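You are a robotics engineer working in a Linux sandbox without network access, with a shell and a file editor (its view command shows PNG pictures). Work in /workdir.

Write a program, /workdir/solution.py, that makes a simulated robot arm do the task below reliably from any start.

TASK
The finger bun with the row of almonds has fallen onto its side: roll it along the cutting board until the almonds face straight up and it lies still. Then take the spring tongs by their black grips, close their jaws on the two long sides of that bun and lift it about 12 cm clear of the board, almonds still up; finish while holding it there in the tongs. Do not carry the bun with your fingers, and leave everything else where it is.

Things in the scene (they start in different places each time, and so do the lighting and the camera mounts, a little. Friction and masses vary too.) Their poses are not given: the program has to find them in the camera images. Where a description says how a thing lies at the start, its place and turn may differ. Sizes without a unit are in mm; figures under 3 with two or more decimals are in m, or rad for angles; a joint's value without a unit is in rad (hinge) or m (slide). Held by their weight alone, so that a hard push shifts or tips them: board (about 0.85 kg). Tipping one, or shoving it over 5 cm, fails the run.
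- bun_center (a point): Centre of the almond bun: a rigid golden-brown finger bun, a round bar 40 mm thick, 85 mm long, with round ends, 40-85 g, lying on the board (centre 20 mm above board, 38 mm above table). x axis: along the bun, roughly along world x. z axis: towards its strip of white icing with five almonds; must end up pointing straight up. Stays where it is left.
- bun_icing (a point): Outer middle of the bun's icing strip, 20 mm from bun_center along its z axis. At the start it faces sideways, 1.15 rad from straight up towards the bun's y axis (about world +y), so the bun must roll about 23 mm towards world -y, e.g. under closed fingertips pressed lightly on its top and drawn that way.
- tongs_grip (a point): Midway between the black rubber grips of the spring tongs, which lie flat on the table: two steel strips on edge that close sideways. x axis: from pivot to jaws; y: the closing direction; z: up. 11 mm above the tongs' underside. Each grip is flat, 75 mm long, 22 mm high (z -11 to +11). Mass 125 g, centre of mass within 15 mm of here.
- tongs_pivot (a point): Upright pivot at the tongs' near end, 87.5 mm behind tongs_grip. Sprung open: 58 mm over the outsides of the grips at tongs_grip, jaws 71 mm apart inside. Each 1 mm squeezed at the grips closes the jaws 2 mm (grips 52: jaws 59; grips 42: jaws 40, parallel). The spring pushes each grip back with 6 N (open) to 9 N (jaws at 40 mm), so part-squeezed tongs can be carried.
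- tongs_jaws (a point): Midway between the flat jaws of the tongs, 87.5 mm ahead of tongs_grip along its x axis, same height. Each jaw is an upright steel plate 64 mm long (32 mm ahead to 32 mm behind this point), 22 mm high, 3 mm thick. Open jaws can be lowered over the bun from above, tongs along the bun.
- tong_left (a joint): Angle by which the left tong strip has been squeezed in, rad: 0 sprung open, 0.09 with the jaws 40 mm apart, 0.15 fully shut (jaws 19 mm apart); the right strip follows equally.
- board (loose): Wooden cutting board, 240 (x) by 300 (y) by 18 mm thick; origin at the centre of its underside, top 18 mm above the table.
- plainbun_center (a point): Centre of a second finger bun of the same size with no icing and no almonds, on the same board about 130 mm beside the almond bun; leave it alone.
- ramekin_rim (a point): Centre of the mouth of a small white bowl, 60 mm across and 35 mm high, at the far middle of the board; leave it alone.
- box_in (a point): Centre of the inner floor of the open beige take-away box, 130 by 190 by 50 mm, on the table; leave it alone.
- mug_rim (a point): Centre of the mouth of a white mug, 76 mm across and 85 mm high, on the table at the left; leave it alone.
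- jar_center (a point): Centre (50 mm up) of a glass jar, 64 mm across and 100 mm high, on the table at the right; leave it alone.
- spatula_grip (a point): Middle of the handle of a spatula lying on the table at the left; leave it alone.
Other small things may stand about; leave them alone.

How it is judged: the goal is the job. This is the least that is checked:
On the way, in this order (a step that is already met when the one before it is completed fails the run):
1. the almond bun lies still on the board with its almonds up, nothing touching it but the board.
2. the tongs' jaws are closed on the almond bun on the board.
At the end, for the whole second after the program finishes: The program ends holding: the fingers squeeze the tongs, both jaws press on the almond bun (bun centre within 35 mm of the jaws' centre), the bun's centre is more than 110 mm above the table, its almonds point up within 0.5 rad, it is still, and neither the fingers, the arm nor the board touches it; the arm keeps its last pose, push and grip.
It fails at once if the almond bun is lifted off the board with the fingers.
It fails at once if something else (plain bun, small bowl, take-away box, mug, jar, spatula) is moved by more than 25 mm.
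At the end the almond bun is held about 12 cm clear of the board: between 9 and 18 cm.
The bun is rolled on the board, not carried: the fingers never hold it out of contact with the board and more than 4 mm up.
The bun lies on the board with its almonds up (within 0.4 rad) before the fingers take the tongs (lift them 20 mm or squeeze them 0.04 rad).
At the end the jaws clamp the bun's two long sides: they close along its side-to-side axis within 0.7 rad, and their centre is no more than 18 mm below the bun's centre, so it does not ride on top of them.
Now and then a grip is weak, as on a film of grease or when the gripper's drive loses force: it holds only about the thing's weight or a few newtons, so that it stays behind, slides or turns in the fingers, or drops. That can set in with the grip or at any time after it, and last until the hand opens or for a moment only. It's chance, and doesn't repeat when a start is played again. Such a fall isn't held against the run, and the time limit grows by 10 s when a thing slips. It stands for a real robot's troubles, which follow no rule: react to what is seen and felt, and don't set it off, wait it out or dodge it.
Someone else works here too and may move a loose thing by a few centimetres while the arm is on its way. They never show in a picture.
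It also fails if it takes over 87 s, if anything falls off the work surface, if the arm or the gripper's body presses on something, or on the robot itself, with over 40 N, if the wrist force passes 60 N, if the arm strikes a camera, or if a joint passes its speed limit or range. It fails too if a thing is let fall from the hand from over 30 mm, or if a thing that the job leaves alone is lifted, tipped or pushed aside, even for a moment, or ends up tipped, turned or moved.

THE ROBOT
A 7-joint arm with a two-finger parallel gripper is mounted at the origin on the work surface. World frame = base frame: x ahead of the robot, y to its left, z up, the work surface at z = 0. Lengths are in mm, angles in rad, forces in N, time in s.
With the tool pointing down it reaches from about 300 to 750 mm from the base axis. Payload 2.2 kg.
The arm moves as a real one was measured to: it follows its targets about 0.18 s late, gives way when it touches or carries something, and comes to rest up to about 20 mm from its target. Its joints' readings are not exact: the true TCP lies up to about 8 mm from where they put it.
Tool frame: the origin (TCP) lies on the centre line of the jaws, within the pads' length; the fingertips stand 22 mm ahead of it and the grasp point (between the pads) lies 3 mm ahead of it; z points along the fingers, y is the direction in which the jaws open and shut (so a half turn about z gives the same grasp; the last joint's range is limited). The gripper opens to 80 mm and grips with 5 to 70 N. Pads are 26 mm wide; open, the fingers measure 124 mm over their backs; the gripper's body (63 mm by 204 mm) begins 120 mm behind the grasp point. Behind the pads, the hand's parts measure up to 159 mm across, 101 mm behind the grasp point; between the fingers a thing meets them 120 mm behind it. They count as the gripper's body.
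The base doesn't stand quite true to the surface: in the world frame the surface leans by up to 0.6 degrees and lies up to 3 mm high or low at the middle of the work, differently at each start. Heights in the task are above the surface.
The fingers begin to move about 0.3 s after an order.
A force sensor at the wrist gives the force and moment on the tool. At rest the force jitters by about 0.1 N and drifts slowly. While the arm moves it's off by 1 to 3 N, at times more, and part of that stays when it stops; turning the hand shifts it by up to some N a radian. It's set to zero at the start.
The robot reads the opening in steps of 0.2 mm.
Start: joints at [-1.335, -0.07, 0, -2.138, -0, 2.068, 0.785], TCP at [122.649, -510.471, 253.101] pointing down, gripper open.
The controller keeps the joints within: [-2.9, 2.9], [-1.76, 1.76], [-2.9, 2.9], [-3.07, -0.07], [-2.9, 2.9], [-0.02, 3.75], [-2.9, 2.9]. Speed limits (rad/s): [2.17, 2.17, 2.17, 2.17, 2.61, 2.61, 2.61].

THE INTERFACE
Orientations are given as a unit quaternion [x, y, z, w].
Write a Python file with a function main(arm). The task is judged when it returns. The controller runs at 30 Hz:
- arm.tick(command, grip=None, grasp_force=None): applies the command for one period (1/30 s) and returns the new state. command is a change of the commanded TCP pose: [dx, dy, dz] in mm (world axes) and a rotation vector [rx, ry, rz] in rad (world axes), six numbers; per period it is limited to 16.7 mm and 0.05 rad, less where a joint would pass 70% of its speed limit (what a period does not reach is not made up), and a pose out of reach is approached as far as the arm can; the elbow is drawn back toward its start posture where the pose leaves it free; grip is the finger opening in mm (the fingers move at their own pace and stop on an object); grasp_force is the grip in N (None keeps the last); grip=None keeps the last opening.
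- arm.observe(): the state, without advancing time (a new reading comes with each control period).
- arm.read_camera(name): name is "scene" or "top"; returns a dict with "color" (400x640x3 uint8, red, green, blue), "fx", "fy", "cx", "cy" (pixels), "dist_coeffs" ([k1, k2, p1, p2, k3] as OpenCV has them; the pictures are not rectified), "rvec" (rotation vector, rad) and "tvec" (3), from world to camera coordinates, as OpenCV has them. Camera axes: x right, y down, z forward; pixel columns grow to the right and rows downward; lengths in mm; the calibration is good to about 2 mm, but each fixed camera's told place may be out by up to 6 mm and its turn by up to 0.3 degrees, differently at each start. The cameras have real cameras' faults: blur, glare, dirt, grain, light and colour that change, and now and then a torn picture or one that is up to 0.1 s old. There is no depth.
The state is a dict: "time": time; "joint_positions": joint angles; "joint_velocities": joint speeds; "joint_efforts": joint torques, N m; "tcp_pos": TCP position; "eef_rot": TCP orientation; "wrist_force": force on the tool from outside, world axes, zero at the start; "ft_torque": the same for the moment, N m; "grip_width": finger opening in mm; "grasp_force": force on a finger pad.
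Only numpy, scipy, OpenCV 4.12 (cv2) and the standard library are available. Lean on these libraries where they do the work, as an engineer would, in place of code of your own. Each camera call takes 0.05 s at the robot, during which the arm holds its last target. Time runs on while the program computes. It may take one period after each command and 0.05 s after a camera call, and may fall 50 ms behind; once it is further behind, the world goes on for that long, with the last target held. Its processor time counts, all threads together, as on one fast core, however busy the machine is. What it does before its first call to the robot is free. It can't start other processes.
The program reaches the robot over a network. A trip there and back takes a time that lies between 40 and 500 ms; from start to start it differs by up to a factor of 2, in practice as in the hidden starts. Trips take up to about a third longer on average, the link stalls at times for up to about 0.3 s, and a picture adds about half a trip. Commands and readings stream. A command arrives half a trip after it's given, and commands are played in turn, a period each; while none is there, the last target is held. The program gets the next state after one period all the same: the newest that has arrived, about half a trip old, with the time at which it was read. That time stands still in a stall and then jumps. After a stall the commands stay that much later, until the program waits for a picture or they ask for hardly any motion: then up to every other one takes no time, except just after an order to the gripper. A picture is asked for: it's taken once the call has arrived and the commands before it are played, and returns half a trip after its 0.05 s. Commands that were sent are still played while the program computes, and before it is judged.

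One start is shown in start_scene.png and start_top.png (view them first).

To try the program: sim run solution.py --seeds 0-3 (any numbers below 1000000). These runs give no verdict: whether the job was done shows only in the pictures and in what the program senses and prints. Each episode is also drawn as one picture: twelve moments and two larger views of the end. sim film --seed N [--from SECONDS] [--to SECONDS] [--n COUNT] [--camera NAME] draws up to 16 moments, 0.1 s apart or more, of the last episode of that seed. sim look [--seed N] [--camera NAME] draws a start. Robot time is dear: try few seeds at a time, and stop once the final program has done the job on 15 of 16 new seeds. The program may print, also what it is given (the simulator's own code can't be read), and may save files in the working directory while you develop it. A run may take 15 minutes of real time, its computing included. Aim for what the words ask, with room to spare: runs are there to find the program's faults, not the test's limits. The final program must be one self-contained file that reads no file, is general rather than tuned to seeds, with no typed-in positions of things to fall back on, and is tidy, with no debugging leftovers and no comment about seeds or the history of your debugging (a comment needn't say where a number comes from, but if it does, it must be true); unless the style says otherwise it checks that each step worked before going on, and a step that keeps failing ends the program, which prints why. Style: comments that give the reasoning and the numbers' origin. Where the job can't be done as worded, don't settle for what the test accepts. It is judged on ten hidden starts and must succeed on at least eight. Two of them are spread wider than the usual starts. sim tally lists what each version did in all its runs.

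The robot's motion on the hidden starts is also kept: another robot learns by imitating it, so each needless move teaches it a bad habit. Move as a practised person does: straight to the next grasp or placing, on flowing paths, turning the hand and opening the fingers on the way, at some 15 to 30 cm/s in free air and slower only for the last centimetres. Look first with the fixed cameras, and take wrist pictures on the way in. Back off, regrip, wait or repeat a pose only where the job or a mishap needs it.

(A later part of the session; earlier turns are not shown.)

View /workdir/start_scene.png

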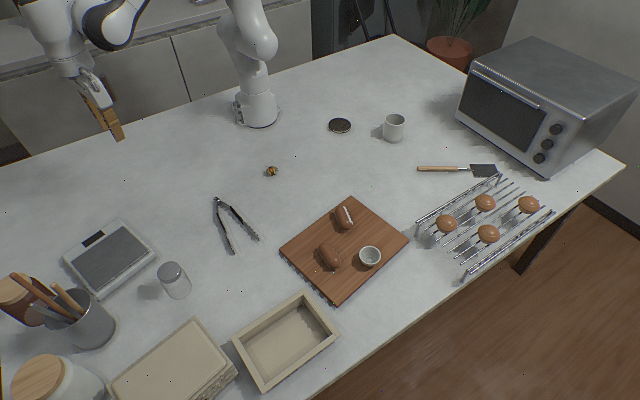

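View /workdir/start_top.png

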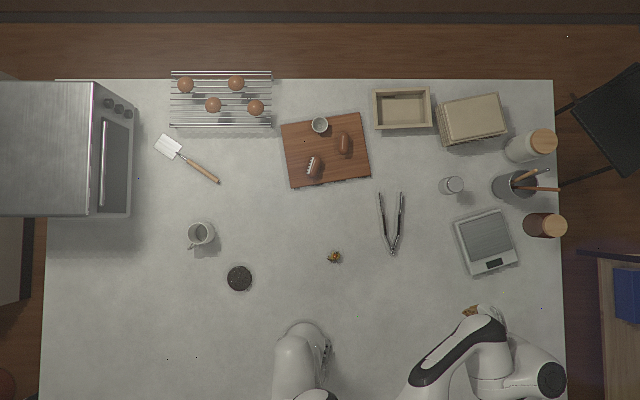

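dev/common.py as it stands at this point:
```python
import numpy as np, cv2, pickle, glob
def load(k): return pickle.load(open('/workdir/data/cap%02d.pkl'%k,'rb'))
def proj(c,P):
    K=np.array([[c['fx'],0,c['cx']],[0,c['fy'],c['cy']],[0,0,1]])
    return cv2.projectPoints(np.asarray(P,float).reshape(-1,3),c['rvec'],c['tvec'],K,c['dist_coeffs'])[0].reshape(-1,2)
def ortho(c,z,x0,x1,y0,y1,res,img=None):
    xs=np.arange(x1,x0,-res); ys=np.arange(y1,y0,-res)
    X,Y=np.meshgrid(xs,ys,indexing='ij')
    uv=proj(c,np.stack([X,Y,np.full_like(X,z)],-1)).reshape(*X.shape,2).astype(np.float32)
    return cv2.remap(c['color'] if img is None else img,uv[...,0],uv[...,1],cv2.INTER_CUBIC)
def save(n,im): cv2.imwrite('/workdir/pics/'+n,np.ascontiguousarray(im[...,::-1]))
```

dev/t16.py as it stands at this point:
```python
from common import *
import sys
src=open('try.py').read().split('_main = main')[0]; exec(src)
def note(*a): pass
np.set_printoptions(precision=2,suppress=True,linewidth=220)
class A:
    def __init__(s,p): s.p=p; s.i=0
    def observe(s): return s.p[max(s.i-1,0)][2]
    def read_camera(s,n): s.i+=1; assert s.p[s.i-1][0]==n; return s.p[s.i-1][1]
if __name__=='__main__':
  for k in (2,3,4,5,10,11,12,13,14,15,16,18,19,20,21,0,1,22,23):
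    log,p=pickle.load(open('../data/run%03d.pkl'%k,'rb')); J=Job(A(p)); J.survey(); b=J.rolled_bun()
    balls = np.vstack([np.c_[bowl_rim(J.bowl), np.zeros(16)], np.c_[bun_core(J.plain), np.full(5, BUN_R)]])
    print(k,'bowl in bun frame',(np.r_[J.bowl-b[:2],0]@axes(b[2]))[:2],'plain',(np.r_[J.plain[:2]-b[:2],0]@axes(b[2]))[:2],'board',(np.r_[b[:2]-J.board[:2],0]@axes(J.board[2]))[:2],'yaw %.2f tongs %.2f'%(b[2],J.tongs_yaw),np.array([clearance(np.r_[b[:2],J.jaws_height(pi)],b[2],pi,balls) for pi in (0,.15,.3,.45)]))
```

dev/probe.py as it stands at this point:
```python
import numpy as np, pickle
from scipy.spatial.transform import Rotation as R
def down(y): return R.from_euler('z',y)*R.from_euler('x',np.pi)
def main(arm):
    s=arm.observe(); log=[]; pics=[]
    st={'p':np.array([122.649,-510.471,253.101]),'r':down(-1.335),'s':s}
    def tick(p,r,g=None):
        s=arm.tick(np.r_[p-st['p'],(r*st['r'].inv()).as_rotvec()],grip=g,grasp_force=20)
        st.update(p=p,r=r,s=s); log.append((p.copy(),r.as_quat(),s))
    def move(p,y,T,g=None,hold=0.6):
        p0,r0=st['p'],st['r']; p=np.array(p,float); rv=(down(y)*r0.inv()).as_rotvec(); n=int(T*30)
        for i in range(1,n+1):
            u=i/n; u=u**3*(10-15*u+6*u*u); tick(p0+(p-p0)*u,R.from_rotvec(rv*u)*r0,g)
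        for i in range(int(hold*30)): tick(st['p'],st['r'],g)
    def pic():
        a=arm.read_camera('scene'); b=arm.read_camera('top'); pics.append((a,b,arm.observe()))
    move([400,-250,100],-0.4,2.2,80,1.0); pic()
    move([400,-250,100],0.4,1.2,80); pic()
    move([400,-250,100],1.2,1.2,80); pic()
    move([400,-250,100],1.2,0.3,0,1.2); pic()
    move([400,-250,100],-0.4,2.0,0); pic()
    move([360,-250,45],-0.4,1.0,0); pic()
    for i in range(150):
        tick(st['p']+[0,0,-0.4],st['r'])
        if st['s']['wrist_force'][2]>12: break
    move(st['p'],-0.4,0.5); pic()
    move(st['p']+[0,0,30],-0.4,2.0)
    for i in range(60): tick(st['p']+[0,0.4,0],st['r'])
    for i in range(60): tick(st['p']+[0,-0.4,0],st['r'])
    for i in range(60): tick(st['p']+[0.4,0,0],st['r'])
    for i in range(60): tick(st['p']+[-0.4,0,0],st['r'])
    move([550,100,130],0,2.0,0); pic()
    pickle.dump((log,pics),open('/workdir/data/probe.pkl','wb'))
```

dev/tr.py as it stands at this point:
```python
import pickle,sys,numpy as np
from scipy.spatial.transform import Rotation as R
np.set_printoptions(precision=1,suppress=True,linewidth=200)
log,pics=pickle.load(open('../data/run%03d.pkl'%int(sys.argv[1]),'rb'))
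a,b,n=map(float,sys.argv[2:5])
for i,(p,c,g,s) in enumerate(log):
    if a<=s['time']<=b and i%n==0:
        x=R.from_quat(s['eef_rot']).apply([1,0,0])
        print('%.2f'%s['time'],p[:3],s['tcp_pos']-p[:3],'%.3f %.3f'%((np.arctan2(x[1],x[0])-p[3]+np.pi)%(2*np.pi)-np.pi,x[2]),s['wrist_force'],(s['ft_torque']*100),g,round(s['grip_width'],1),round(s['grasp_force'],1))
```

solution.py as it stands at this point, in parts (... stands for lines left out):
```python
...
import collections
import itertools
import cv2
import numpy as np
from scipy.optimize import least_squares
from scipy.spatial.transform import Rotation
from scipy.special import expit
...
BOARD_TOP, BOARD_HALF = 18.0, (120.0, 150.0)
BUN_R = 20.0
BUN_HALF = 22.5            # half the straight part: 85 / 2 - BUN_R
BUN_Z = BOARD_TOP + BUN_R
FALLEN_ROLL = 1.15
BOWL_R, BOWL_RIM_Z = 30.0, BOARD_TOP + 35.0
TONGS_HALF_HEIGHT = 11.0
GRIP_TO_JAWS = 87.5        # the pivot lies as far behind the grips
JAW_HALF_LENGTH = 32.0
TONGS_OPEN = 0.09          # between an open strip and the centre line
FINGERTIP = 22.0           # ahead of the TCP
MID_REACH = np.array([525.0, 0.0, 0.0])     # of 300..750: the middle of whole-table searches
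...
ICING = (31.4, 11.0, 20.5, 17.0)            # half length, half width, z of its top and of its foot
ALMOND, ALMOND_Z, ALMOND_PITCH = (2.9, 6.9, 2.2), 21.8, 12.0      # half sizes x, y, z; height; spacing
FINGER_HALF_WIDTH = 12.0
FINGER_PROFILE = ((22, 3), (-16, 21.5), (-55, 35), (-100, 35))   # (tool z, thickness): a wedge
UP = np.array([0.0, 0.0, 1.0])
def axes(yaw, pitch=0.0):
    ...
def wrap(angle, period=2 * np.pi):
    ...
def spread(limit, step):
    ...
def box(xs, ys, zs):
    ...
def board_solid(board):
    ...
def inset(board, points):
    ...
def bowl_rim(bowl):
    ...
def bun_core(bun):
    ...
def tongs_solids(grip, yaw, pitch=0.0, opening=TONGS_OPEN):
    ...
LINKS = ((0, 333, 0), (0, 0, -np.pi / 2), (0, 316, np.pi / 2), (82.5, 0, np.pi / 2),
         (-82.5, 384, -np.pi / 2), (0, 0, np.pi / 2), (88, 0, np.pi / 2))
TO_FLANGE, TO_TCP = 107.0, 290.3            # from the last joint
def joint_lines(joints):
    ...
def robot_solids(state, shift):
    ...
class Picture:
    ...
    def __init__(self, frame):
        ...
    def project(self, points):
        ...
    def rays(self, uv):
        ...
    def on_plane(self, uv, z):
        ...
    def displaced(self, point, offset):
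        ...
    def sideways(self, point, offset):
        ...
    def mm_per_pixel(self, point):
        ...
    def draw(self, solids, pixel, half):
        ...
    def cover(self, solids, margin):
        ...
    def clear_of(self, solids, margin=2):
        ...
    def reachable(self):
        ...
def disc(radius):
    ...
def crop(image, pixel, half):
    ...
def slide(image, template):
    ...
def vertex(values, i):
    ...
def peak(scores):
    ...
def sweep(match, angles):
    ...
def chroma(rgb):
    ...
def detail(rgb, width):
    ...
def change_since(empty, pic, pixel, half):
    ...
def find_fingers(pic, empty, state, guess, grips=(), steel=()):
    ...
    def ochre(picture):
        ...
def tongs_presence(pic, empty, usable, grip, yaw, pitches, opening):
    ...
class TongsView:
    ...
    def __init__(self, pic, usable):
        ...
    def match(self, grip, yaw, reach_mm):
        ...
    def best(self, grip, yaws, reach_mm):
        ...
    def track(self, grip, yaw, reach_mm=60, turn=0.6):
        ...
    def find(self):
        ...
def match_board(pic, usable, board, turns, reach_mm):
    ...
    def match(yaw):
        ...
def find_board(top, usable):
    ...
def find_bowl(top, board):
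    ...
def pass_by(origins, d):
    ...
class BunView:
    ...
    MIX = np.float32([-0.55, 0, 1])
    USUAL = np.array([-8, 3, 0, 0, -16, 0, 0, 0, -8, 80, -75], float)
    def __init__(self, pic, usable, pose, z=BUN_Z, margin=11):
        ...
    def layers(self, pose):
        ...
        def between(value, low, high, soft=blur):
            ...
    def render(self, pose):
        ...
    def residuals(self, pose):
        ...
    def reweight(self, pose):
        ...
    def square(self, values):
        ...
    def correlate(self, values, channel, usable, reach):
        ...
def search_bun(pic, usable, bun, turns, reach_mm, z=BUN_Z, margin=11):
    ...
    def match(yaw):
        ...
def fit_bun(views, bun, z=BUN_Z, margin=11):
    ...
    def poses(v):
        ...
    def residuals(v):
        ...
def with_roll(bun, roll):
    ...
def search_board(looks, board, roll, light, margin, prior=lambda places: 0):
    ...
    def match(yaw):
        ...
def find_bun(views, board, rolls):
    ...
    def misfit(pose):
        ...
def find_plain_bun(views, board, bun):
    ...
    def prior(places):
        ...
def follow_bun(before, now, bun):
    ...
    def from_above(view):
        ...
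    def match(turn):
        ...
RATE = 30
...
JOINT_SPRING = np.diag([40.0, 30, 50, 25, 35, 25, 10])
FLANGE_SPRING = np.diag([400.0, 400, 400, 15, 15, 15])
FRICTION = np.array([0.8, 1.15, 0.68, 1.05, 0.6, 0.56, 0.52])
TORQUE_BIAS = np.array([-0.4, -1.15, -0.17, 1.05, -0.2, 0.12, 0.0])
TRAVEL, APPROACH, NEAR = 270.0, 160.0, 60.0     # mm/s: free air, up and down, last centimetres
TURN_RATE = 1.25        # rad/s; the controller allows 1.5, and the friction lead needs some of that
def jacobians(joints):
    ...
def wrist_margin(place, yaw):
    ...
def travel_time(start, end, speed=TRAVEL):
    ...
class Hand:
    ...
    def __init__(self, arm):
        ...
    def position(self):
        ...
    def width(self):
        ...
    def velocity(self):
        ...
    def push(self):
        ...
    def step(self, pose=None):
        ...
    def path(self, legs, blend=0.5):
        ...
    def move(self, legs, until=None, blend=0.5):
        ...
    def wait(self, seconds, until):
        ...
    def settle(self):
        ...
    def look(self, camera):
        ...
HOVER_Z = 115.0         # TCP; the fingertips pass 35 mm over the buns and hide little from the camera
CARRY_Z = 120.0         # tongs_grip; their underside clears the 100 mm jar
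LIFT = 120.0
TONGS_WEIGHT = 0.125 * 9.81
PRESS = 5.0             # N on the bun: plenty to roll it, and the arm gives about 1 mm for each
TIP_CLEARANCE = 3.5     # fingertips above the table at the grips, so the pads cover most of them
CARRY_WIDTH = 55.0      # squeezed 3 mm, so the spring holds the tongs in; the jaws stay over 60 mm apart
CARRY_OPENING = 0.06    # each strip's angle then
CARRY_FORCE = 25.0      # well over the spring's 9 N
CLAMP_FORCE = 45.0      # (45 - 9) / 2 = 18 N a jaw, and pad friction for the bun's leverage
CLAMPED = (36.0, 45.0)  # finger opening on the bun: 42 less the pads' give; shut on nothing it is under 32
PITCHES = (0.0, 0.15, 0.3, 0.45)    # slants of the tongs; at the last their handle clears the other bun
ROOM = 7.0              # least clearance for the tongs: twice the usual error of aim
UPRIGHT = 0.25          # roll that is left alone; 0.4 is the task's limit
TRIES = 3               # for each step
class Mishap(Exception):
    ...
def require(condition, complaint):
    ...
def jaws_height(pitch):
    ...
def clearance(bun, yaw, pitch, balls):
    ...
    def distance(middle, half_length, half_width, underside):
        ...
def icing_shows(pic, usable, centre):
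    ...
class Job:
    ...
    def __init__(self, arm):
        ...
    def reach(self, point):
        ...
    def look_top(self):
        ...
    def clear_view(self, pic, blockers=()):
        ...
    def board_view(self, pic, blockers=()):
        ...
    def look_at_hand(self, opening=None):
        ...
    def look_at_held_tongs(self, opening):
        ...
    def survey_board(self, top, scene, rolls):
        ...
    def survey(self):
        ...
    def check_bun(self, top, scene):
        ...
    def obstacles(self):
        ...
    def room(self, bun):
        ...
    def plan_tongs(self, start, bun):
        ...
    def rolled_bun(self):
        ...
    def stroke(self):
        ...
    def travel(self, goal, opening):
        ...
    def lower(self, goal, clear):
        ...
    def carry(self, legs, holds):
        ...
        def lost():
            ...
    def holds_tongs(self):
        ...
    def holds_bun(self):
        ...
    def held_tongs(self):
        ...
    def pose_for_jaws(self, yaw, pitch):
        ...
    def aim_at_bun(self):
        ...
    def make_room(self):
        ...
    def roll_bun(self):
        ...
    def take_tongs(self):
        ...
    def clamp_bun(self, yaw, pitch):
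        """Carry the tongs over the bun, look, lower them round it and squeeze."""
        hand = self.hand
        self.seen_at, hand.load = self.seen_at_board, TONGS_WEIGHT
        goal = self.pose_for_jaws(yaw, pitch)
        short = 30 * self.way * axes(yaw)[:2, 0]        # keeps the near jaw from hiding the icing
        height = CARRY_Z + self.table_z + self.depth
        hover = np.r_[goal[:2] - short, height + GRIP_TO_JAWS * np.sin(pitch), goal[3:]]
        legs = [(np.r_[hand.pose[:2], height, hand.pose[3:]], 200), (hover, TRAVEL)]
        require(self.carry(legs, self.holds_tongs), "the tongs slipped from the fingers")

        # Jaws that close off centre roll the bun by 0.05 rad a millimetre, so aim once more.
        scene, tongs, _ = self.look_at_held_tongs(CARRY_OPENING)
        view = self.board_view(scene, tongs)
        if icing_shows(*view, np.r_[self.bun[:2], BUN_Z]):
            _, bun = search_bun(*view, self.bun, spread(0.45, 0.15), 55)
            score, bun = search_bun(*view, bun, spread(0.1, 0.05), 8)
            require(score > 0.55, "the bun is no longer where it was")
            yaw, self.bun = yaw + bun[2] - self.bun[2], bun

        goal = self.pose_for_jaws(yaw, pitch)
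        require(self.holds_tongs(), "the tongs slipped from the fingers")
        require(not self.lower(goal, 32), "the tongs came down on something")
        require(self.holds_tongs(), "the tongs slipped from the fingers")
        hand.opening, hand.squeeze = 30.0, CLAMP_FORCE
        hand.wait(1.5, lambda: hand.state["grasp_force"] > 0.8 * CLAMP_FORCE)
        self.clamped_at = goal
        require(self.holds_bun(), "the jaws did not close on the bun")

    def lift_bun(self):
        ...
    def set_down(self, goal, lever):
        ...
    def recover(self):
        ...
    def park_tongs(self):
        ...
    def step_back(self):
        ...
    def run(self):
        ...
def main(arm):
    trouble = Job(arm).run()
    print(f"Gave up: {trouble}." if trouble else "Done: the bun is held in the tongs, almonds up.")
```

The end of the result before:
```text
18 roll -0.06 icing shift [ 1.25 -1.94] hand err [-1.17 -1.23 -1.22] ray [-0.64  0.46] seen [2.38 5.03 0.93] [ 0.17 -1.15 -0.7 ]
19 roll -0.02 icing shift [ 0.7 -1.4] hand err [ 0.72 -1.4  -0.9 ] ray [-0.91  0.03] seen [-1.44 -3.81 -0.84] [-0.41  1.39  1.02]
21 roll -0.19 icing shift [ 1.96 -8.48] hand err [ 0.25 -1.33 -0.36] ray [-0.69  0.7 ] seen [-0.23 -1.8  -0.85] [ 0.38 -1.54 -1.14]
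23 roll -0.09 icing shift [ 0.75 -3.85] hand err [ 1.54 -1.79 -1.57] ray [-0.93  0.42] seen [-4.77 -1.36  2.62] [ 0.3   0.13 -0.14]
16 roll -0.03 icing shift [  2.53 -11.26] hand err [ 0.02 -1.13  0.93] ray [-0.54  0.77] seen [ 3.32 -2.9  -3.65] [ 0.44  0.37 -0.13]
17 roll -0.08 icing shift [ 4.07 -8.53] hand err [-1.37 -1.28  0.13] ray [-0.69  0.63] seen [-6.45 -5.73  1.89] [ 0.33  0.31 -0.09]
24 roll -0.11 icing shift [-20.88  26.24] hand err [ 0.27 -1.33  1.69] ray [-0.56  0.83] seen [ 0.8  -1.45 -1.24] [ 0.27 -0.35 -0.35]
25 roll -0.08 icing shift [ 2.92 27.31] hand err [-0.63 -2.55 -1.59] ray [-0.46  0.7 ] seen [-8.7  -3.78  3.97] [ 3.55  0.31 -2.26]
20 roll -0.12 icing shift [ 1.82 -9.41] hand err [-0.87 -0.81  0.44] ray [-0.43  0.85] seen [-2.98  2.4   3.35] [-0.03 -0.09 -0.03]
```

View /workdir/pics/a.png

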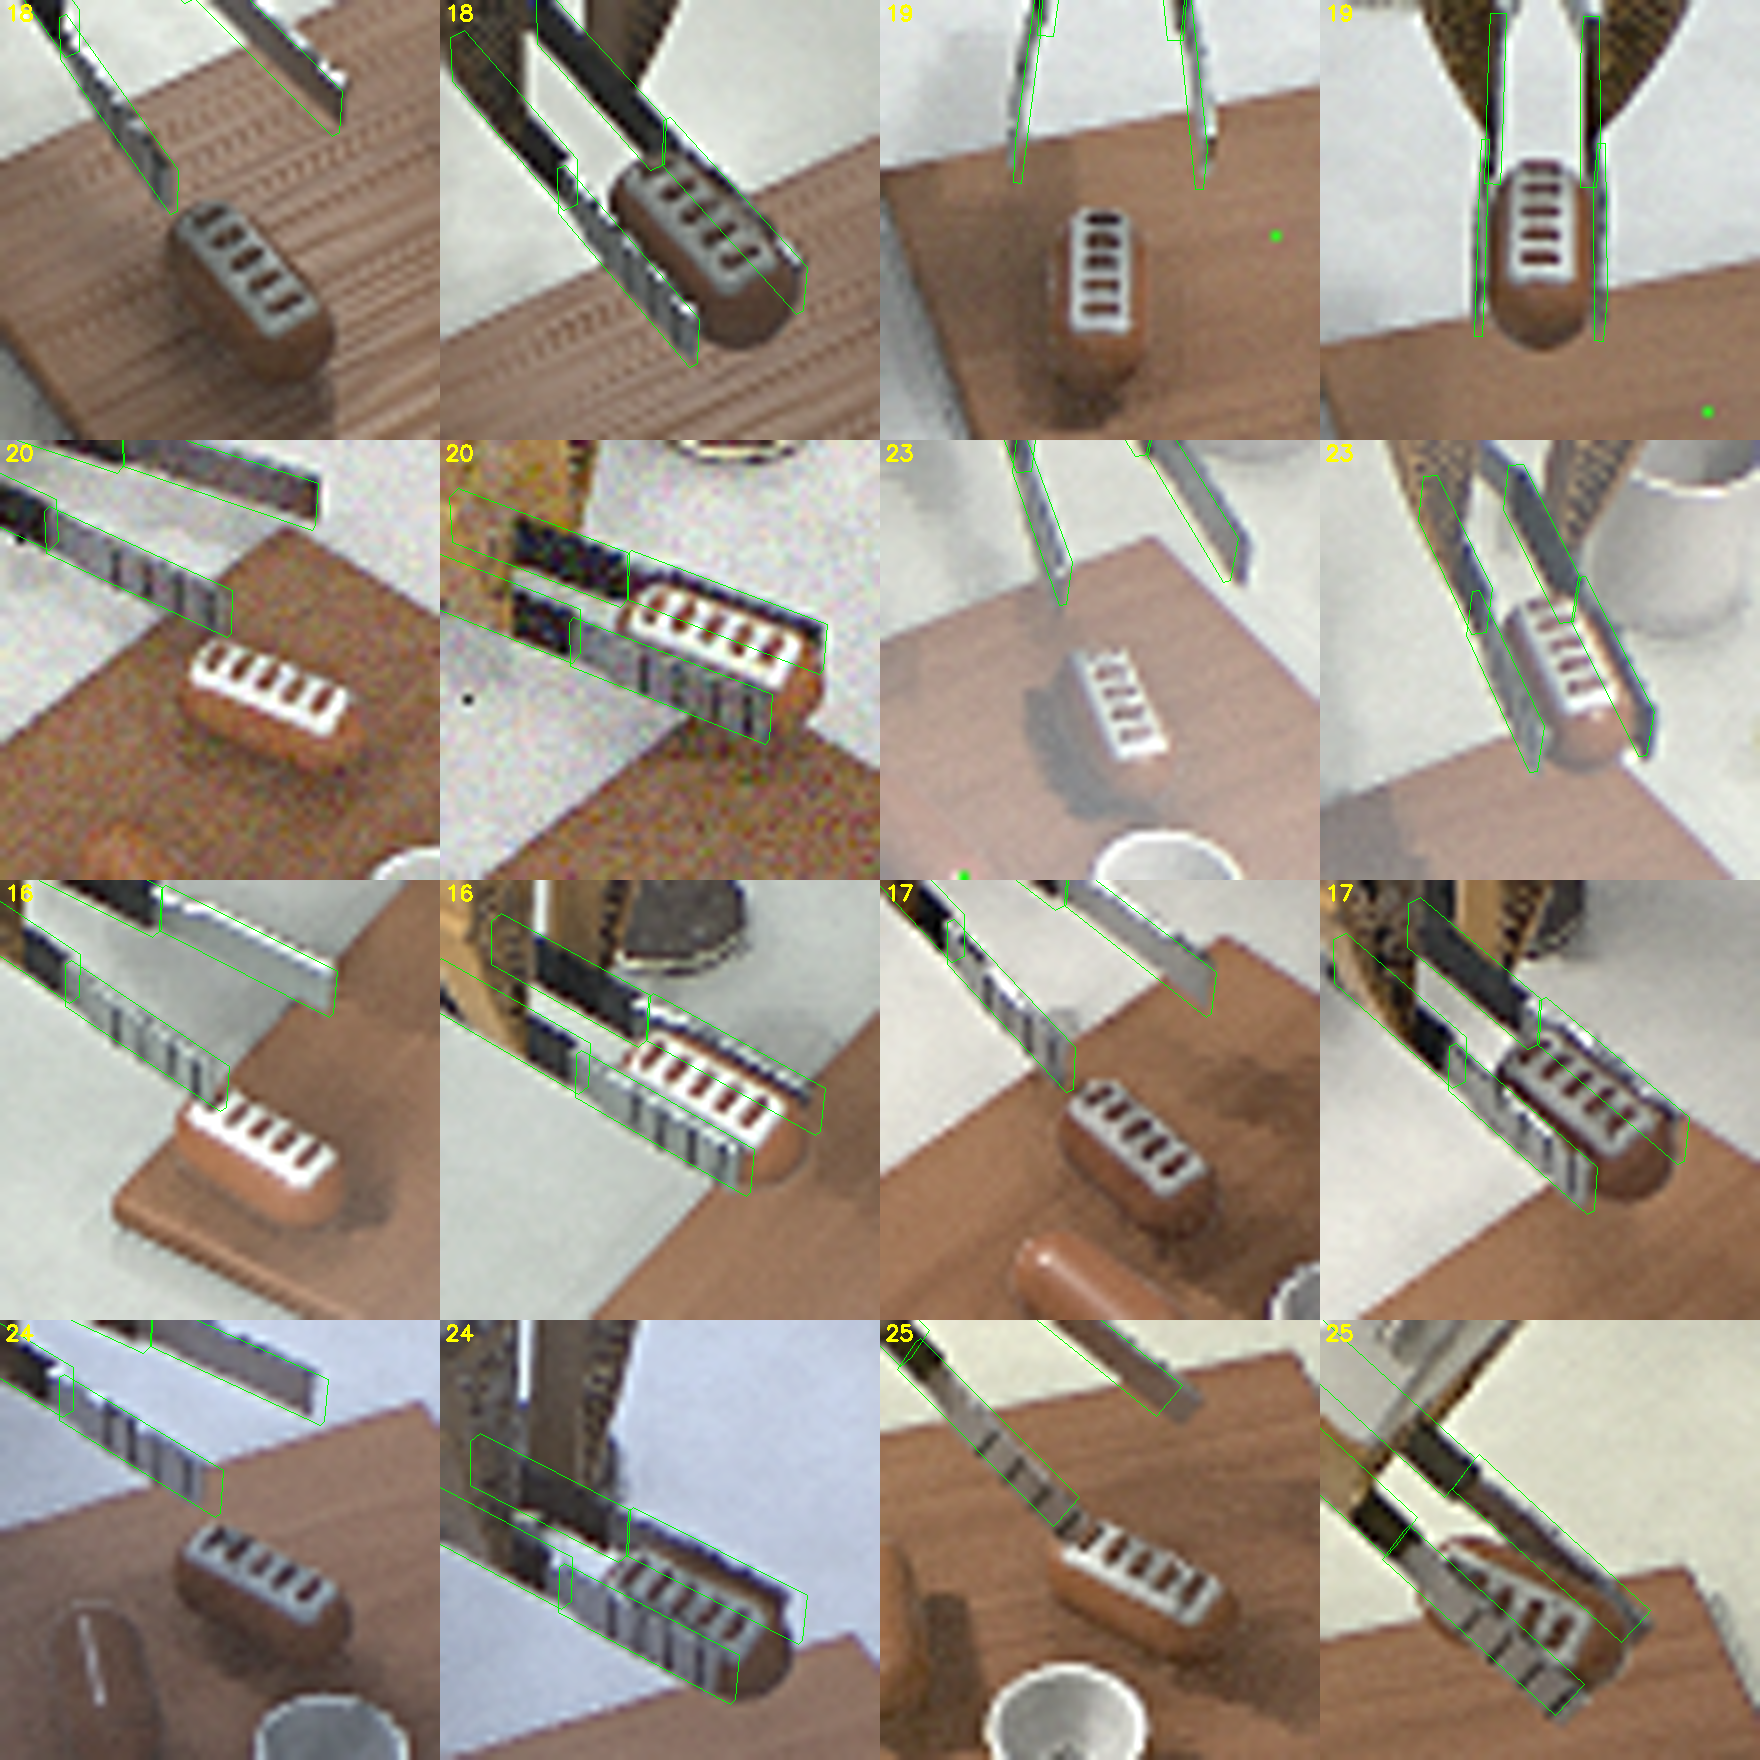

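```bash
cd /workdir/dev; python3 - <<'E'
s=open('try.py').read()
a="        hand.opening, hand.squeeze = 30.0, CLAMP_FORCE\n"
assert s.count(a)==1
s=s.replace(a,"        hand.wait(.7,lambda:False); hand.look('top'); hand.look('scene')\n"+a)
a="        self.clamped_at = goal\n"
s=s.replace(a,a+"        hand.look('top'); hand.look('scene'); note('table_z',self.table_z,'depth',self.depth,'bun',self.bun,'gap',self.gap)\n")
a="    trouble = Job(arm).run()\n"
s=s.replace(a,a+"    arm.read_camera('top')\n")
a="        scene, tongs, _ = self.look_at_held_tongs(CARRY_OPENING)\n"
s=s.replace(a,a+"        hand.look('top')\n")
open('exp.py','w').write(s)
E
cd ..; sim run dev/exp.py --seeds 12,62,58
```

```text
seed 12: ran (23.73 s, 0.98 s of it while the program computed)
  peaks (forces smoothed over 0.04 s; joint_speed as a share of its limit): {'wrist_N': 5.36, 'joint_speed': 0.45}
  printed:
    0.0 survey 0.61 [489.54  95.12   0.28   1.23   0.26  -1.11] [490.67 259.22   0.37] [ 6.37 -8.67  0.  ]
    0.0 tongs 0.87 [ 576.3  -292.99   11.  ] 1.34
    0.0 room 35.30 53.78
    4.8 fingers 0.92 [ 2.24 -5.08 -3.93]
    4.8 follow 0.90 [ 0.37 -0.05  0.    0.    0.    0.  ]
    6.4 touch [ 0.03 -1.04  2.64]
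    8.1 rolled [ 0.04  0.39 -0.05]
    10.6 fingers 0.95 [ 0.85  1.19 -0.03]
    10.6 check 0.87 [ 2.93 -1.88  0.    0.    0.    0.  ]
    10.6 fit [ 2.52 -1.44  0.    0.   -0.27  0.37]
    10.6 tongs 0.90 [-2.26  1.57  0.  ] -0.01
    10.6 plan 1.33 0.28 0.00
    13.2 gripped [-0.16  0.93  1.89] 55.89 6.05
    16.2 fingers 0.93 [ 2.79 -2.45 -3.07]
    16.2 dip 0.00 0.44 0.44
    16.2 bun 0.94 [ 0.23 -0.89 -0.01  0.    0.    0.  ]
    20.0 table_z 2.64 depth 16.39 bun [498.82  71.09   0.27   0.    -0.01  -0.74] gap [ 6.37 -8.67  0.  ]
    20.0 clamped [ 0.01 -0.84  0.93] 39.41 45.00
    21.9 fingers 0.92 [ 3.   -1.98 -3.  ]
    21.9 dip 0.00 0.56 0.56
    21.9 lifted [0.86 0.78 0.41] roll was 0.00
    Done: the bun is held in the tongs, almonds up.
    run 26
seed 62: ran (29.21 s, 0.91 s of it while the program computed)
  peaks (forces smoothed over 0.04 s; joint_speed as a share of its limit): {'wrist_N': 5.54, 'joint_speed': 0.48}; upsets: ['tongs was moved 25 mm at 2.8 s']
  printed:
    0.0 survey 0.69 [501.43 120.32   0.25   1.18  -0.86  -0.06] [508.48  34.95  -0.49] [12.41  1.33  0.  ]
    0.0 tongs 0.84 [ 480.3  -294.98   11.  ] 0.70
    0.0 room -3.57 16.80
    4.9 fingers 0.95 [-0.21 -2.58 -1.06]
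    4.9 follow 0.87 [ 0.54  0.1  -0.01  0.    0.    0.  ]
    7.0 guided [-0.09 -2.34 -0.48] 38.62
    8.4 slid [-5.18 19.95 -1.03] [-5.54 22.32  0.  ]
    11.8 touch [ 0.6  -0.95  2.75]
    13.3 rolled [ 0.95  0.64 -0.54]
    16.1 fingers 0.79 [-0.25  4.29  2.18]
    16.1 check 0.90 [ 2.02 -1.5   0.03  0.    0.    0.  ]
    16.1 fit [ 1.61  0.01  0.01 -0.05 -0.07  0.07]
    16.1 tongs 0.85 [-22.81   0.16   0.  ] -0.01
    16.1 plan 0.69 0.26 0.00
    18.8 gripped [ 0.82 -1.95  1.89] 55.58 6.09
    21.6 fingers 0.82 [ 0.41 -0.47 -0.5 ]
    21.6 dip 0.00 0.68 0.68
    21.6 bun 0.95 [ 0.19 -0.52  0.    0.    0.    0.  ]
    25.4 table_z 2.75 depth 16.39 bun [504.3  117.76   0.26  -0.05  -0.93   0.01] gap [12.41  1.33  0.  ]
    25.4 clamped [ 0.81 -1.15  1.66] 39.41 44.80
    27.4 fingers 0.78 [ 0.14 -1.55 -0.83]
    27.4 dip 0.00 0.75 0.75
    27.4 lifted [0.62 0.51 0.64] roll was -0.05
    Done: the bun is held in the tongs, almonds up.
    run 27
seed 58: ran (29.99 s, 0.94 s of it while the program computed)
  peaks (forces smoothed over 0.04 s; joint_speed as a share of its limit): {'wrist_N': 4.85, 'joint_speed': 0.48}; upsets: ['tongs was moved 17 mm at 2.8 s']
  printed:
    0.0 survey 0.66 [525.81 197.     0.33   1.03  -0.66  -0.19] [525.41  55.35   0.15] [-3.82  2.63  0.  ]
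    0.0 tongs 0.88 [ 514.61 -204.93   11.  ] 1.11
    0.0 room -0.74 18.65
    5.1 fingers 0.88 [-5.33 -5.94  0.91]
    5.1 follow 0.85 [ 0.01  0.13 -0.    0.    0.    0.  ]
    7.4 guided [ 0.11 -2.9  -0.75] 38.46
    8.8 slid [-7.05 19.24 -1.66] [-7.45 21.76  0.  ]
    12.1 touch [ 0.41 -0.44  2.63]
    13.7 rolled [ 1.46  1.31 -0.94]
    16.4 fingers 0.95 [-4.37 -1.1   2.65]
    16.4 check 0.97 [ 5.44 -0.84  0.01  0.    0.    0.  ]
    16.4 fit [ 5.13  0.94  0.01 -0.03  0.    0.04]
    16.4 tongs 0.91 [ -9.79 -17.84   0.  ] 0.00
    16.4 plan 1.11 0.34 0.00
    19.1 gripped [-0.56 -0.17 -0.94] 55.73 5.75
    22.0 fingers 0.95 [-2.16 -5.85 -1.37]
    22.0 dip 0.00 0.78 0.78
    22.0 bun 0.96 [ 0.17 -1.24 -0.    0.    0.    0.  ]
    25.8 table_z 2.63 depth 13.56 bun [532.25 193.55   0.33  -0.03  -0.66  -0.14] gap [-3.82  2.63  0.  ]
    25.8 clamped [ 0.62 -2.03 -0.4 ] 39.41 44.77
    28.0 fingers 0.95 [-1.35 -5.99 -2.04]
    28.0 dip 0.00 0.77 0.77
    28.0 lifted [0.76 0.63 0.62] roll was -0.03
    Done: the bun is held in the tongs, almonds up.
    run 28
seed 12 drawn, picture: /workdir/pics/film_67_12.png
seed 58 drawn, picture: /workdir/pics/film_67_58.png
seed 62 drawn, picture: /workdir/pics/film_67_62.png
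3 run
```

```bash
cd /workdir/dev; python3 - <<'E'
from common import *
np.set_printoptions(precision=1,suppress=True,linewidth=220)
ims=[]
for k,b in ((26,[498.8,71.1]),(27,[504.3,117.8]),(28,[532.2,193.5])):
    log,p=pickle.load(open('../data/run%03d.pkl'%k,'rb'))
    for cam,idx in (('top',(-7,-6,-4,-1)),('scene',(-8,-5,-3,-2))):
      for i in idx:
        n,c,s=p[i]; assert n==cam,(n,i)
        z=38 if i<-2 else 158
        q=proj(c,np.r_[b,z]-[10,0,0])[0]; w=56
        im=cv2.resize(cv2.getRectSubPix(c['color'],(w,w),tuple(np.round(q)+.5)),(336,336),interpolation=cv2.INTER_CUBIC)
        im=np.uint8(np.clip(im*(240/np.percentile(im,99)),0,255)); cv2.putText(im,'%d %s %.1f'%(k,n,s['time']),(5,20),0,.7,(255,255,0),2); ims.append(im)
save('a.png',np.vstack([np.hstack(ims[i:i+4]) for i in range(0,len(ims),4)]))
for k in range(0,29):
    log,p=pickle.load(open('../data/run%03d.pkl'%k,'rb'))
    z=np.array([x[3]['tcp_pos'][2] for x in log if x[2]==0 and x[3]['grip_width']<3 and x[3]['time']<15]); v=np.array([x[0][2] for x in log if x[2]==0 and x[3]['grip_width']<3 and x[3]['time']<15])
    print(k,z[v.argmin()].round(1)-80,z.min().round(1)-80,end=' | ')
E
```

View /workdir/pics/a.png

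```text
0 3.0 1.9000000000000057 | 1 1.4000000000000057 -1.2000000000000028 | 2 -5.5 -8.400000000000006 | 3 5.799999999999997 4.799999999999997 | 4 4.5 4.299999999999997 | 5 1.5999999999999943 -0.29999999999999716 | 6 5.799999999999997 5.400000000000006 | 7 2.799999999999997 1.2999999999999972 | 8 4.400000000000006 4.200000000000003 | 9 0.9000000000000057 -0.5 | 10 2.799999999999997 1.2000000000000028 | 11 3.200000000000003 2.700000000000003 | 12 2.9000000000000057 2.0999999999999943 | 13 5.0 4.200000000000003 | 14 2.799999999999997 1.2000000000000028 | 15 4.400000000000006 -1.4000000000000057 | 16 -0.4000000000000057 -1.0999999999999943 | 17 -1.0 -4.099999999999994 | 18 4.299999999999997 3.4000000000000057 | 19 3.4000000000000057 2.0 | 20 1.2999999999999972 0.7000000000000028 | 21 0.9000000000000057 -0.5999999999999943 | 22 3.0 2.0999999999999943 | 23 3.4000000000000057 1.5999999999999943 | 24 2.799999999999997 1.9000000000000057 | 25 2.299999999999997 1.2000000000000028 | 26 2.5999999999999943 2.0 | 27 2.799999999999997 1.7999999999999972 | 28 2.5999999999999943 1.2000000000000028 |
```

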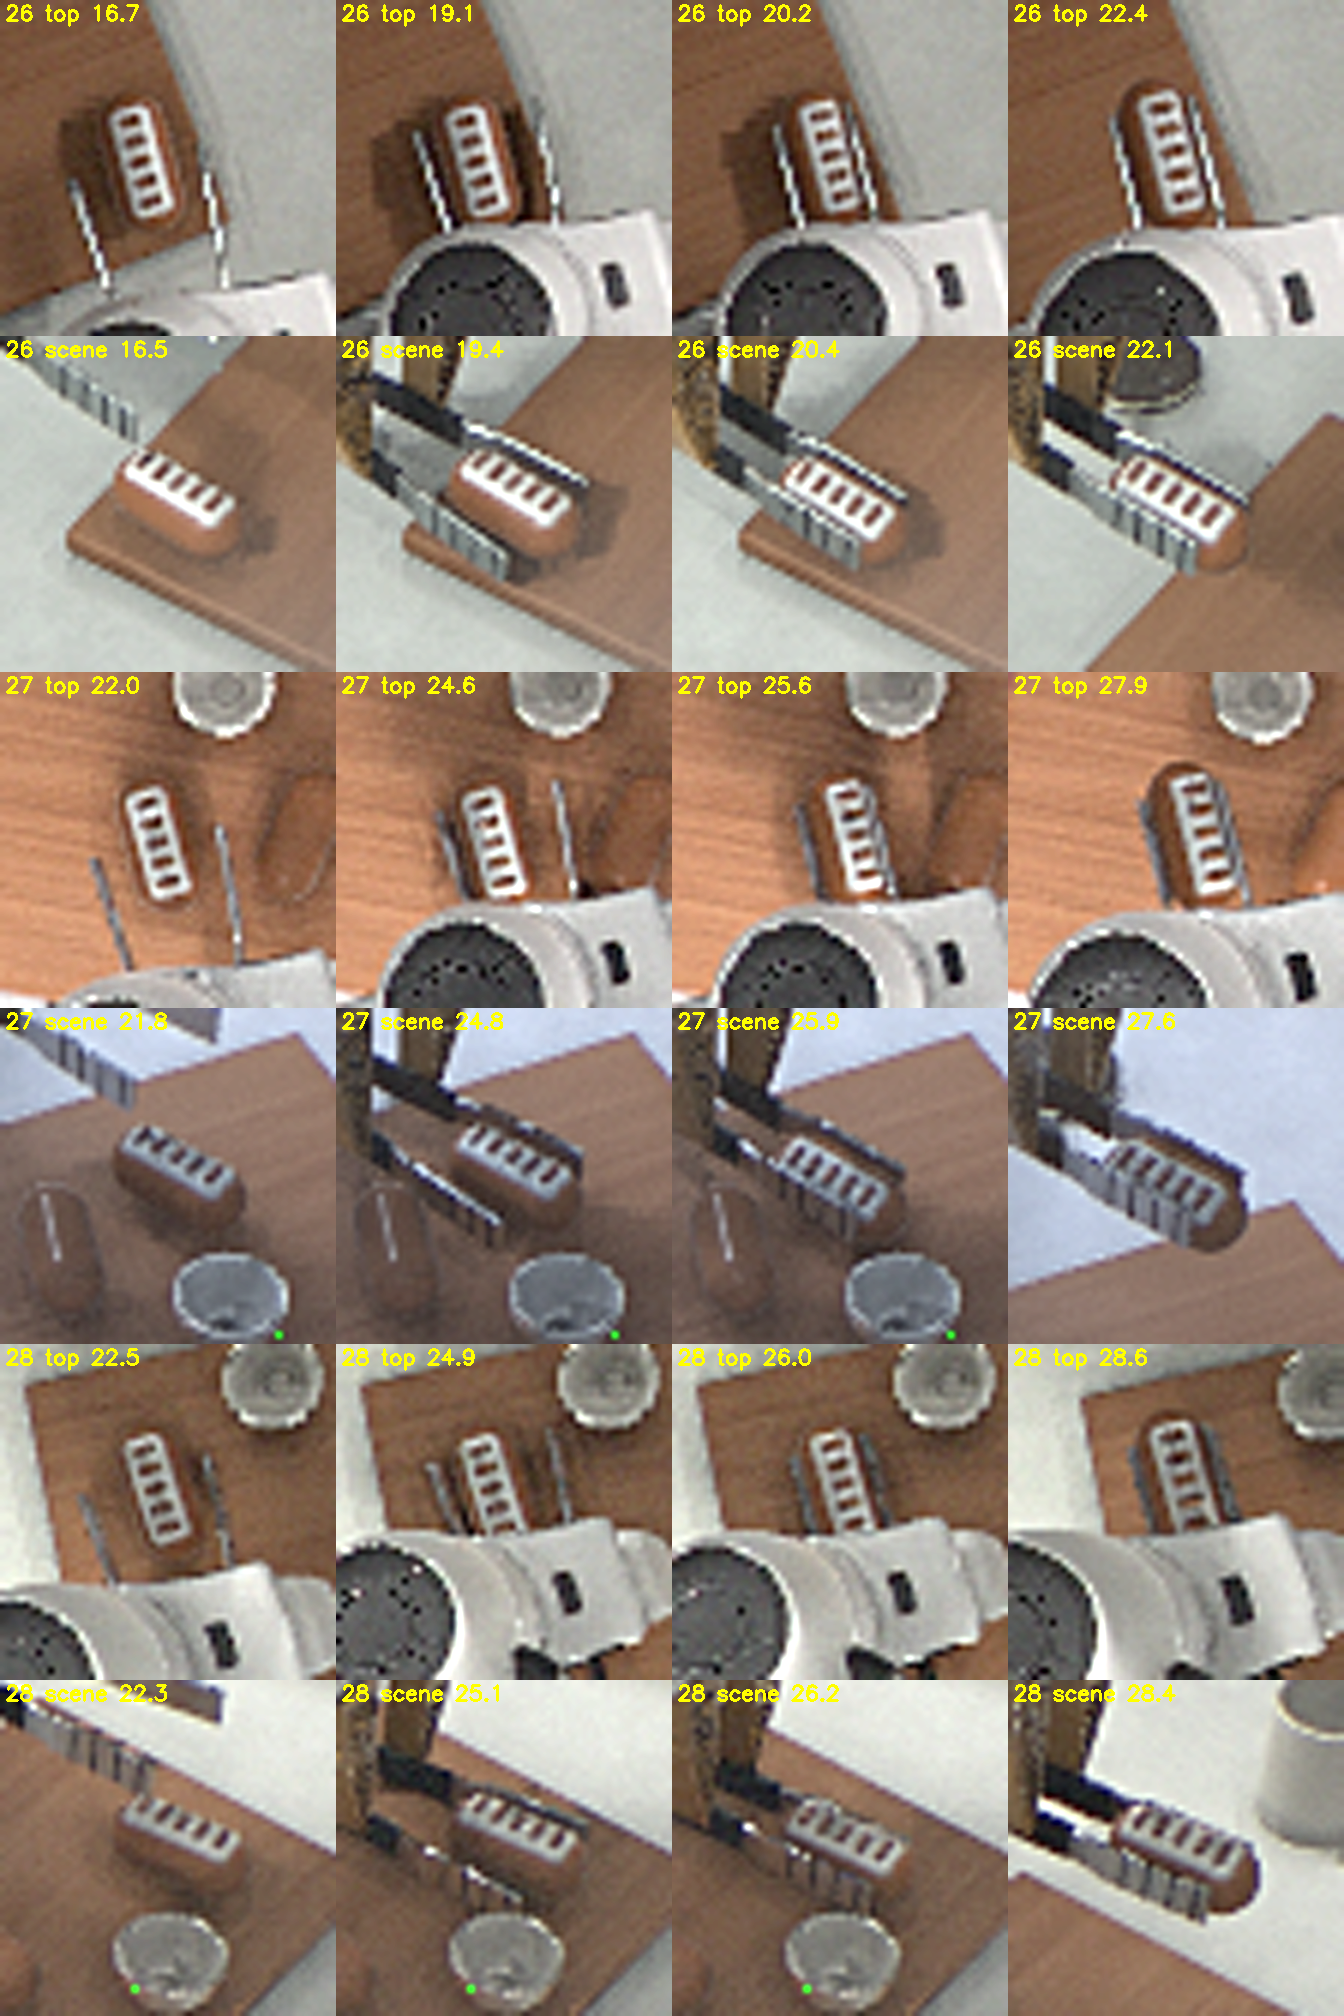

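```bash
cd /workdir/dev; cat > t25.py <<'E'
from t16 import *
import matplotlib; matplotlib.use('Agg'); import matplotlib.pyplot as plt
fig,ax=plt.subplots(3,1,figsize=(14,12))
for a,(k,b) in zip(ax,((26,[498.82,71.09,.27,0,0,-.7]),(27,[504.3,117.76,.26,-.05,-.9,0]),(28,[532.25,193.55,.33,-.03,-.6,-.1]))):
    b=np.array(b); log,p=pickle.load(open('../data/run%03d.pkl'%k,'rb')); J=Job(A(p)); J.survey(); F=axes(b[2])
    for i,z,x0 in ((-7,130,-15),(-6,49,15),(-4,49,15)):
        pic=Picture(p[i][1]); pic.eye+=J.gap; st=p[i][2]
        q=b
        for r in (16,6): s,q=search_bun(pic,pic.clear_of([]),q,spread(.1,.05),r,margin=0)
        ys=spread(50,.5); G=np.array([[np.r_[b[:2],z]+F@[x,y,0] for y in ys] for x in x0+spread(10,1)])
        prof=cv2.remap(pic.rgb@np.float32([-.5,0,1]),np.float32(pic.project(G)),None,cv2.INTER_CUBIC).mean(0); a.plot(ys,prof,label=str(i))
        Rm=Rotation.from_quat(st['eef_rot']).as_matrix(); jw=st['tcp_pos']+87.5*Rm[:,0]*np.sign(Rm[0,0])
        print(k,i,'%.2f'%s,'icing',(np.r_[q[:2]-b[:2],0]@F)[:2],'told jaws',((jw-np.r_[b[:2],0])@F))
    a.legend();a.grid();a.set_xticks(spread(50,5))
plt.savefig('../pics/a.png')
E
python3 t25.py; python3 tr.py 26 5.6 7.2 1
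```

```text
5.62 [482.6 112.5  96.9] [ 3.3 -6.7 17.7] -0.007 0.005 [ 0.9  0.5 -0. ] [-16.2   4.3  -2. ] 0.0 0.5 0.0
5.65 [482.1 113.1  94.5] [ 3.7 -7.3 20. ] -0.007 0.005 [ 0.8  0.3 -0.1] [-16.7   2.5  -1.8] 0.0 0.5 0.0
5.69 [481.8 113.6  92.6] [ 4.  -7.5 21.8] -0.006 0.005 [ 0.9  0.2 -0.1] [-17.5   3.1  -1.4] 0.0 0.5 0.0
5.73 [481.6 113.9  91.1] [ 4.  -7.2 22.6] -0.005 0.005 [0.8 0.3 0. ] [-18.5  -1.8  -2.9] 0.0 0.5 0.0
5.77 [481.5 114.1  90. ] [ 3.8 -6.7 22.8] -0.004 0.005 [0.8 0.7 0.7] [-16.2   0.4  -2.5] 0.0 0.5 0.0
5.80 [481.5 114.1  89. ] [ 3.5 -6.  22.2] -0.003 0.005 [0.8 0.5 1.1] [-16.8   2.9  -1.4] 0.0 0.5 0.0
5.83 [481.5 114.1  88.2] [ 3.  -5.2 21.1] -0.003 0.005 [ 1.3 -0.1  1.1] [-13.8   3.8  -2.4] 0.0 0.5 0.0
5.87 [481.5 114.1  87.3] [ 2.4 -4.3 19.6] -0.002 0.004 [ 1.5 -0.3  1.2] [-13.5   5.6  -1.5] 0.0 0.5 0.0
5.89 [481.5 114.1  86.5] [ 1.9 -3.7 18.5] -0.002 0.004 [1.5 0.5 0.5] [-14.3   4.1  -1.2] 0.0 0.5 0.0
5.93 [481.5 114.1  85.7] [ 1.1 -2.7 15.9] -0.002 0.004 [1.3 1.  0.4] [-14.3   9.8  -3.4] 0.0 0.5 0.0
5.97 [481.5 114.1  84.8] [ 0.4 -1.9 13.9] -0.001 0.004 [1.4 0.9 0.2] [-15.    7.9  -3.8] 0.0 0.5 0.0
5.98 [481.5 114.1  84. ] [ 0.1 -1.6 13.4] -0.001 0.005 [ 0.8  0.5 -0. ] [-14.5  10.5  -3.7] 0.0 0.5 0.0
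6.03 [481.5 114.1  83.2] [-0.5 -1.  11.2] -0.001 0.005 [ 0.6  1.  -0.7] [-13.3   8.6  -0.6] 0.0 0.5 0.0
6.06 [481.5 114.1  82.3] [-0.8 -0.6  9.8] -0.001 0.005 [1.  0.8 0.2] [-13.5  10.   -0.7] 0.0 0.5 0.0
6.10 [481.5 114.1  81.5] [-1.  -0.4  8.4] -0.001 0.006 [1.1 0.5 0.7] [-12.1   8.9  -1.5] 0.0 0.5 0.0
6.13 [481.5 114.1  80.7] [-1.  -0.3  7.8] -0.001 0.006 [0.6 0.2 0.3] [-14.9   7.7  -3.4] 0.0 0.5 0.0
6.17 [481.5 114.1  79.8] [-0.9 -0.3  7.4] -0.001 0.007 [0.5 0.6 0.3] [-14.1   4.   -2.3] 0.0 0.5 0.0
6.20 [481.5 114.1  79. ] [-0.9 -0.4  7.2] -0.001 0.007 [0.2 0.6 0.2] [-16.    4.1  -2.2] 0.0 0.5 0.0
6.23 [481.5 114.1  78.2] [-0.8 -0.5  7.2] -0.001 0.007 [ 0.4  0.3 -0. ] [-13.4   4.3  -0.7] 0.0 0.5 0.0
6.26 [481.5 114.1  77.3] [-0.7 -0.6  7.5] -0.002 0.007 [0.5 0.5 0.1] [-14.    1.6  -2. ] 0.0 0.5 0.0
6.29 [481.5 114.1  76.5] [-0.5 -0.7  7.7] -0.002 0.007 [0.3 0.4 0.2] [-15.5   3.   -2.7] 0.0 0.5 0.0
6.33 [481.5 114.1  75.7] [-0.4 -0.9  8. ] -0.002 0.007 [ 0.7 -0.1 -0. ] [-17.1   7.5  -1. ] 0.0 0.5 0.2
6.36 [481.5 114.1  74.8] [-0.3 -0.9  8.4] -0.002 0.007 [0.9 0.1 1.1] [-15.4  13.6   0.8] 0.0 0.5 0.7
6.39 [481.5 114.1  74. ] [-0.1 -1.   8.8] -0.002 0.007 [0.6 0.  2.1] [-18.3  24.9  -1.4] 0.0 0.5 1.1
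6.43 [481.5 114.1  73.2] [ 0.  -1.   9.5] -0.002 0.007 [0.5 0.  2.4] [-20.3  32.4  -3.9] 0.0 0.5 1.4
6.46 [481.5 113.1  77.5] [0.  0.  5.1] -0.002 0.006 [0.6 0.  2.7] [-19.6  33.3  -3.2] 0.0 0.5 1.5
6.49 [481.5 113.1  77.3] [ 0.2 -0.   5.2] -0.002 0.006 [0.6 0.  2.9] [-21.8  29.8  -2. ] 0.0 0.5 1.5
6.53 [481.5 113.   77.2] [0.4 0.1 5.4] -0.002 0.006 [0.2 0.  3.1] [-20.8  31.8  -2.2] 0.0 0.5 1.5
6.57 [481.6 112.9  77.1] [0.5 0.3 5.3] -0.002 0.005 [-0.1 -0.1  3.4] [-21.2  31.5   0. ] 0.0 0.5 1.7
6.60 [481.7 112.6  77. ] [0.5 0.6 5.3] -0.002 0.005 [0.  0.  3.9] [-19.1  38.8  -0. ] 0.0 0.5 2.0
6.63 [481.8 112.1  76.9] [0.6 1.1 5.1] -0.001 0.005 [ 0.  -0.   4.8] [-18.8  41.3  -1.9] 0.0 0.5 2.3
6.67 [482.  111.5  76.8] [0.5 1.7 5.1] -0.001 0.005 [-0.3 -0.   4.6] [-18.3  50.6  -1.5] 0.0 0.5 2.4
6.70 [482.2 110.7  76.8] [0.2 2.5 5.2] -0.001 0.004 [0.  0.2 5.4] [-15.   36.7  -2.9] 0.0 0.5 2.4
6.72 [482.5 109.7  76.8] [-0.   3.4  5.2] -0.002 0.004 [0.  0.2 5. ] [-15.5  39.   -2.6] 0.0 0.5 2.4
6.76 [482.8 108.5  76.8] [-0.3  4.4  5.2] -0.002 0.004 [0.1 0.4 5.6] [-16.   39.2  -1.3] 0.0 0.5 2.4
6.80 [483.2 107.3  76.8] [-0.6  5.5  5.2] -0.002 0.004 [0.2 0.6 5.4] [-17.1  42.6  -3.1] 0.0 0.5 2.4
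6.83 [483.5 106.   76.8] [-0.9  6.6  5.2] -0.002 0.004 [-0.   0.3  5.1] [-17.1  42.5  -1.4] 0.0 0.5 2.4
6.87 [483.9 104.7  76.8] [-1.2  7.6  5.3] -0.003 0.003 [-0.2  0.3  5. ] [-17.5  44.   -1.9] 0.0 0.5 2.3
6.90 [484.3 103.5  76.8] [-1.5  8.5  5.3] -0.003 0.003 [-0.2  0.9  4.9] [-18.8  42.2  -2.3] 0.0 0.5 2.3
6.92 [484.6 102.2  76.8] [-1.7  9.5  5.4] -0.004 0.003 [0.1 1.  5. ] [-16.6  45.1  -0.6] 0.0 0.5 2.2
6.97 [485.  100.9  76.8] [-1.9 10.1  5.4] -0.005 0.003 [0.8 1.3 5.1] [-17.9  42.9  -3.5] 0.0 0.5 2.3
7.00 [485.4  99.6  76.8] [-2.1 10.6  5.4] -0.006 0.002 [0.4 1.3 5.1] [-18.4  41.6  -4.7] 0.0 0.5 2.3
7.03 [485.7  98.3  76.8] [-2.3 11.3  5.4] -0.007 0.002 [0.5 1.  5.2] [-16.9  38.2  -3.3] 0.0 0.5 2.4
7.03 [486.1  97.   76.8] [-2.7 12.5  5.4] -0.007 0.002 [0.5 1.  5.2] [-16.9  38.2  -3.3] 0.0 0.5 2.4
7.03 [486.4  95.8  76.7] [-3.1 13.8  5.4] -0.007 0.002 [0.5 1.  5.2] [-16.9  38.2  -3.3] 0.0 0.5 2.4
7.13 [486.8  94.5  76.7] [-2.5 11.1  5.5] -0.006 0.001 [-0.   0.6  5.5] [-15.7  23.2  -2.6] 0.0 0.5 2.5
7.17 [487.2  93.2  76.7] [-2.6 10.9  5.5] -0.006 0.001 [-0.4  0.5  4.7] [-15.9  16.5  -1. ] 0.0 0.5 2.5
7.20 [487.5  91.9  76.7] [-2.6 10.6  5.6] -0.005 0.000 [0.1 0.6 5.6] [-13.9   9.3  -3.4] 0.0 0.5 2.5
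Traceback (most recent call last):
  File "/workdir/dev/t25.py", line 2, in <module>
    import matplotlib; matplotlib.use('Agg'); import matplotlib.pyplot as plt
    ^^^^^^^^^^^^^^^^^
ModuleNotFoundError: No module named 'matplotlib'
```

```bash
cd /workdir/dev; python3 - <<'E'
s=open('t25.py').read().split('\n')
s=[l for l in s if 'plt' not in l and 'a.legend' not in l]
s='\n'.join(s).replace('zip(ax,','zip(range(3),').replace("; a.plot(ys,prof,label=str(i))","; pl=[ys[m][prof[m].argmax()] for m in (ys<-17,ys>(14 if i==-4 else 17))]").replace("'told jaws'","'seen jaws',np.array(pl),np.mean(pl),'told jaws'")
open('t25.py','w').write(s)
E
python3 t25.py
```

```text
26 -7 0.90 icing [-1.12  2.1 ] seen jaws [-50.  35.] -7.5 told jaws [-32.     5.53 142.03]
26 -6 0.85 icing [-0.71  1.89] seen jaws [-50.   32.5] -8.75 told jaws [-2.53  2.2  57.98]
26 -4 0.68 icing [-0.48 -7.89] seen jaws [-50.  19.] -15.5 told jaws [-2.46  2.61 58.01]
27 -7 0.92 icing [-0.34  3.12] seen jaws [-39.5  31. ] -4.25 told jaws [-28.01  -1.06 142.02]
27 -6 0.85 icing [0.07 2.63] seen jaws [-40.5  29.5] -5.5 told jaws [ 1.49 -2.87 58.92]
27 -4 0.73 icing [  0.01 -13.58] seen jaws [-22.  16.] -3.0 told jaws [ 1.5  -2.59 58.88]
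28 -7 0.92 icing [-1.05  4.13] seen jaws [-18.   30.5] 6.25 told jaws [-22.46  -1.62 138.02]
28 -6 0.63 icing [10.9   3.99] seen jaws [-36.5  35. ] -0.75 told jaws [ 4.51  1.83 53.87]
28 -4 0.57 icing [10.33 -4.45] seen jaws [-24.  20.] -2.0 told jaws [ 4.44  1.69 53.67]
```

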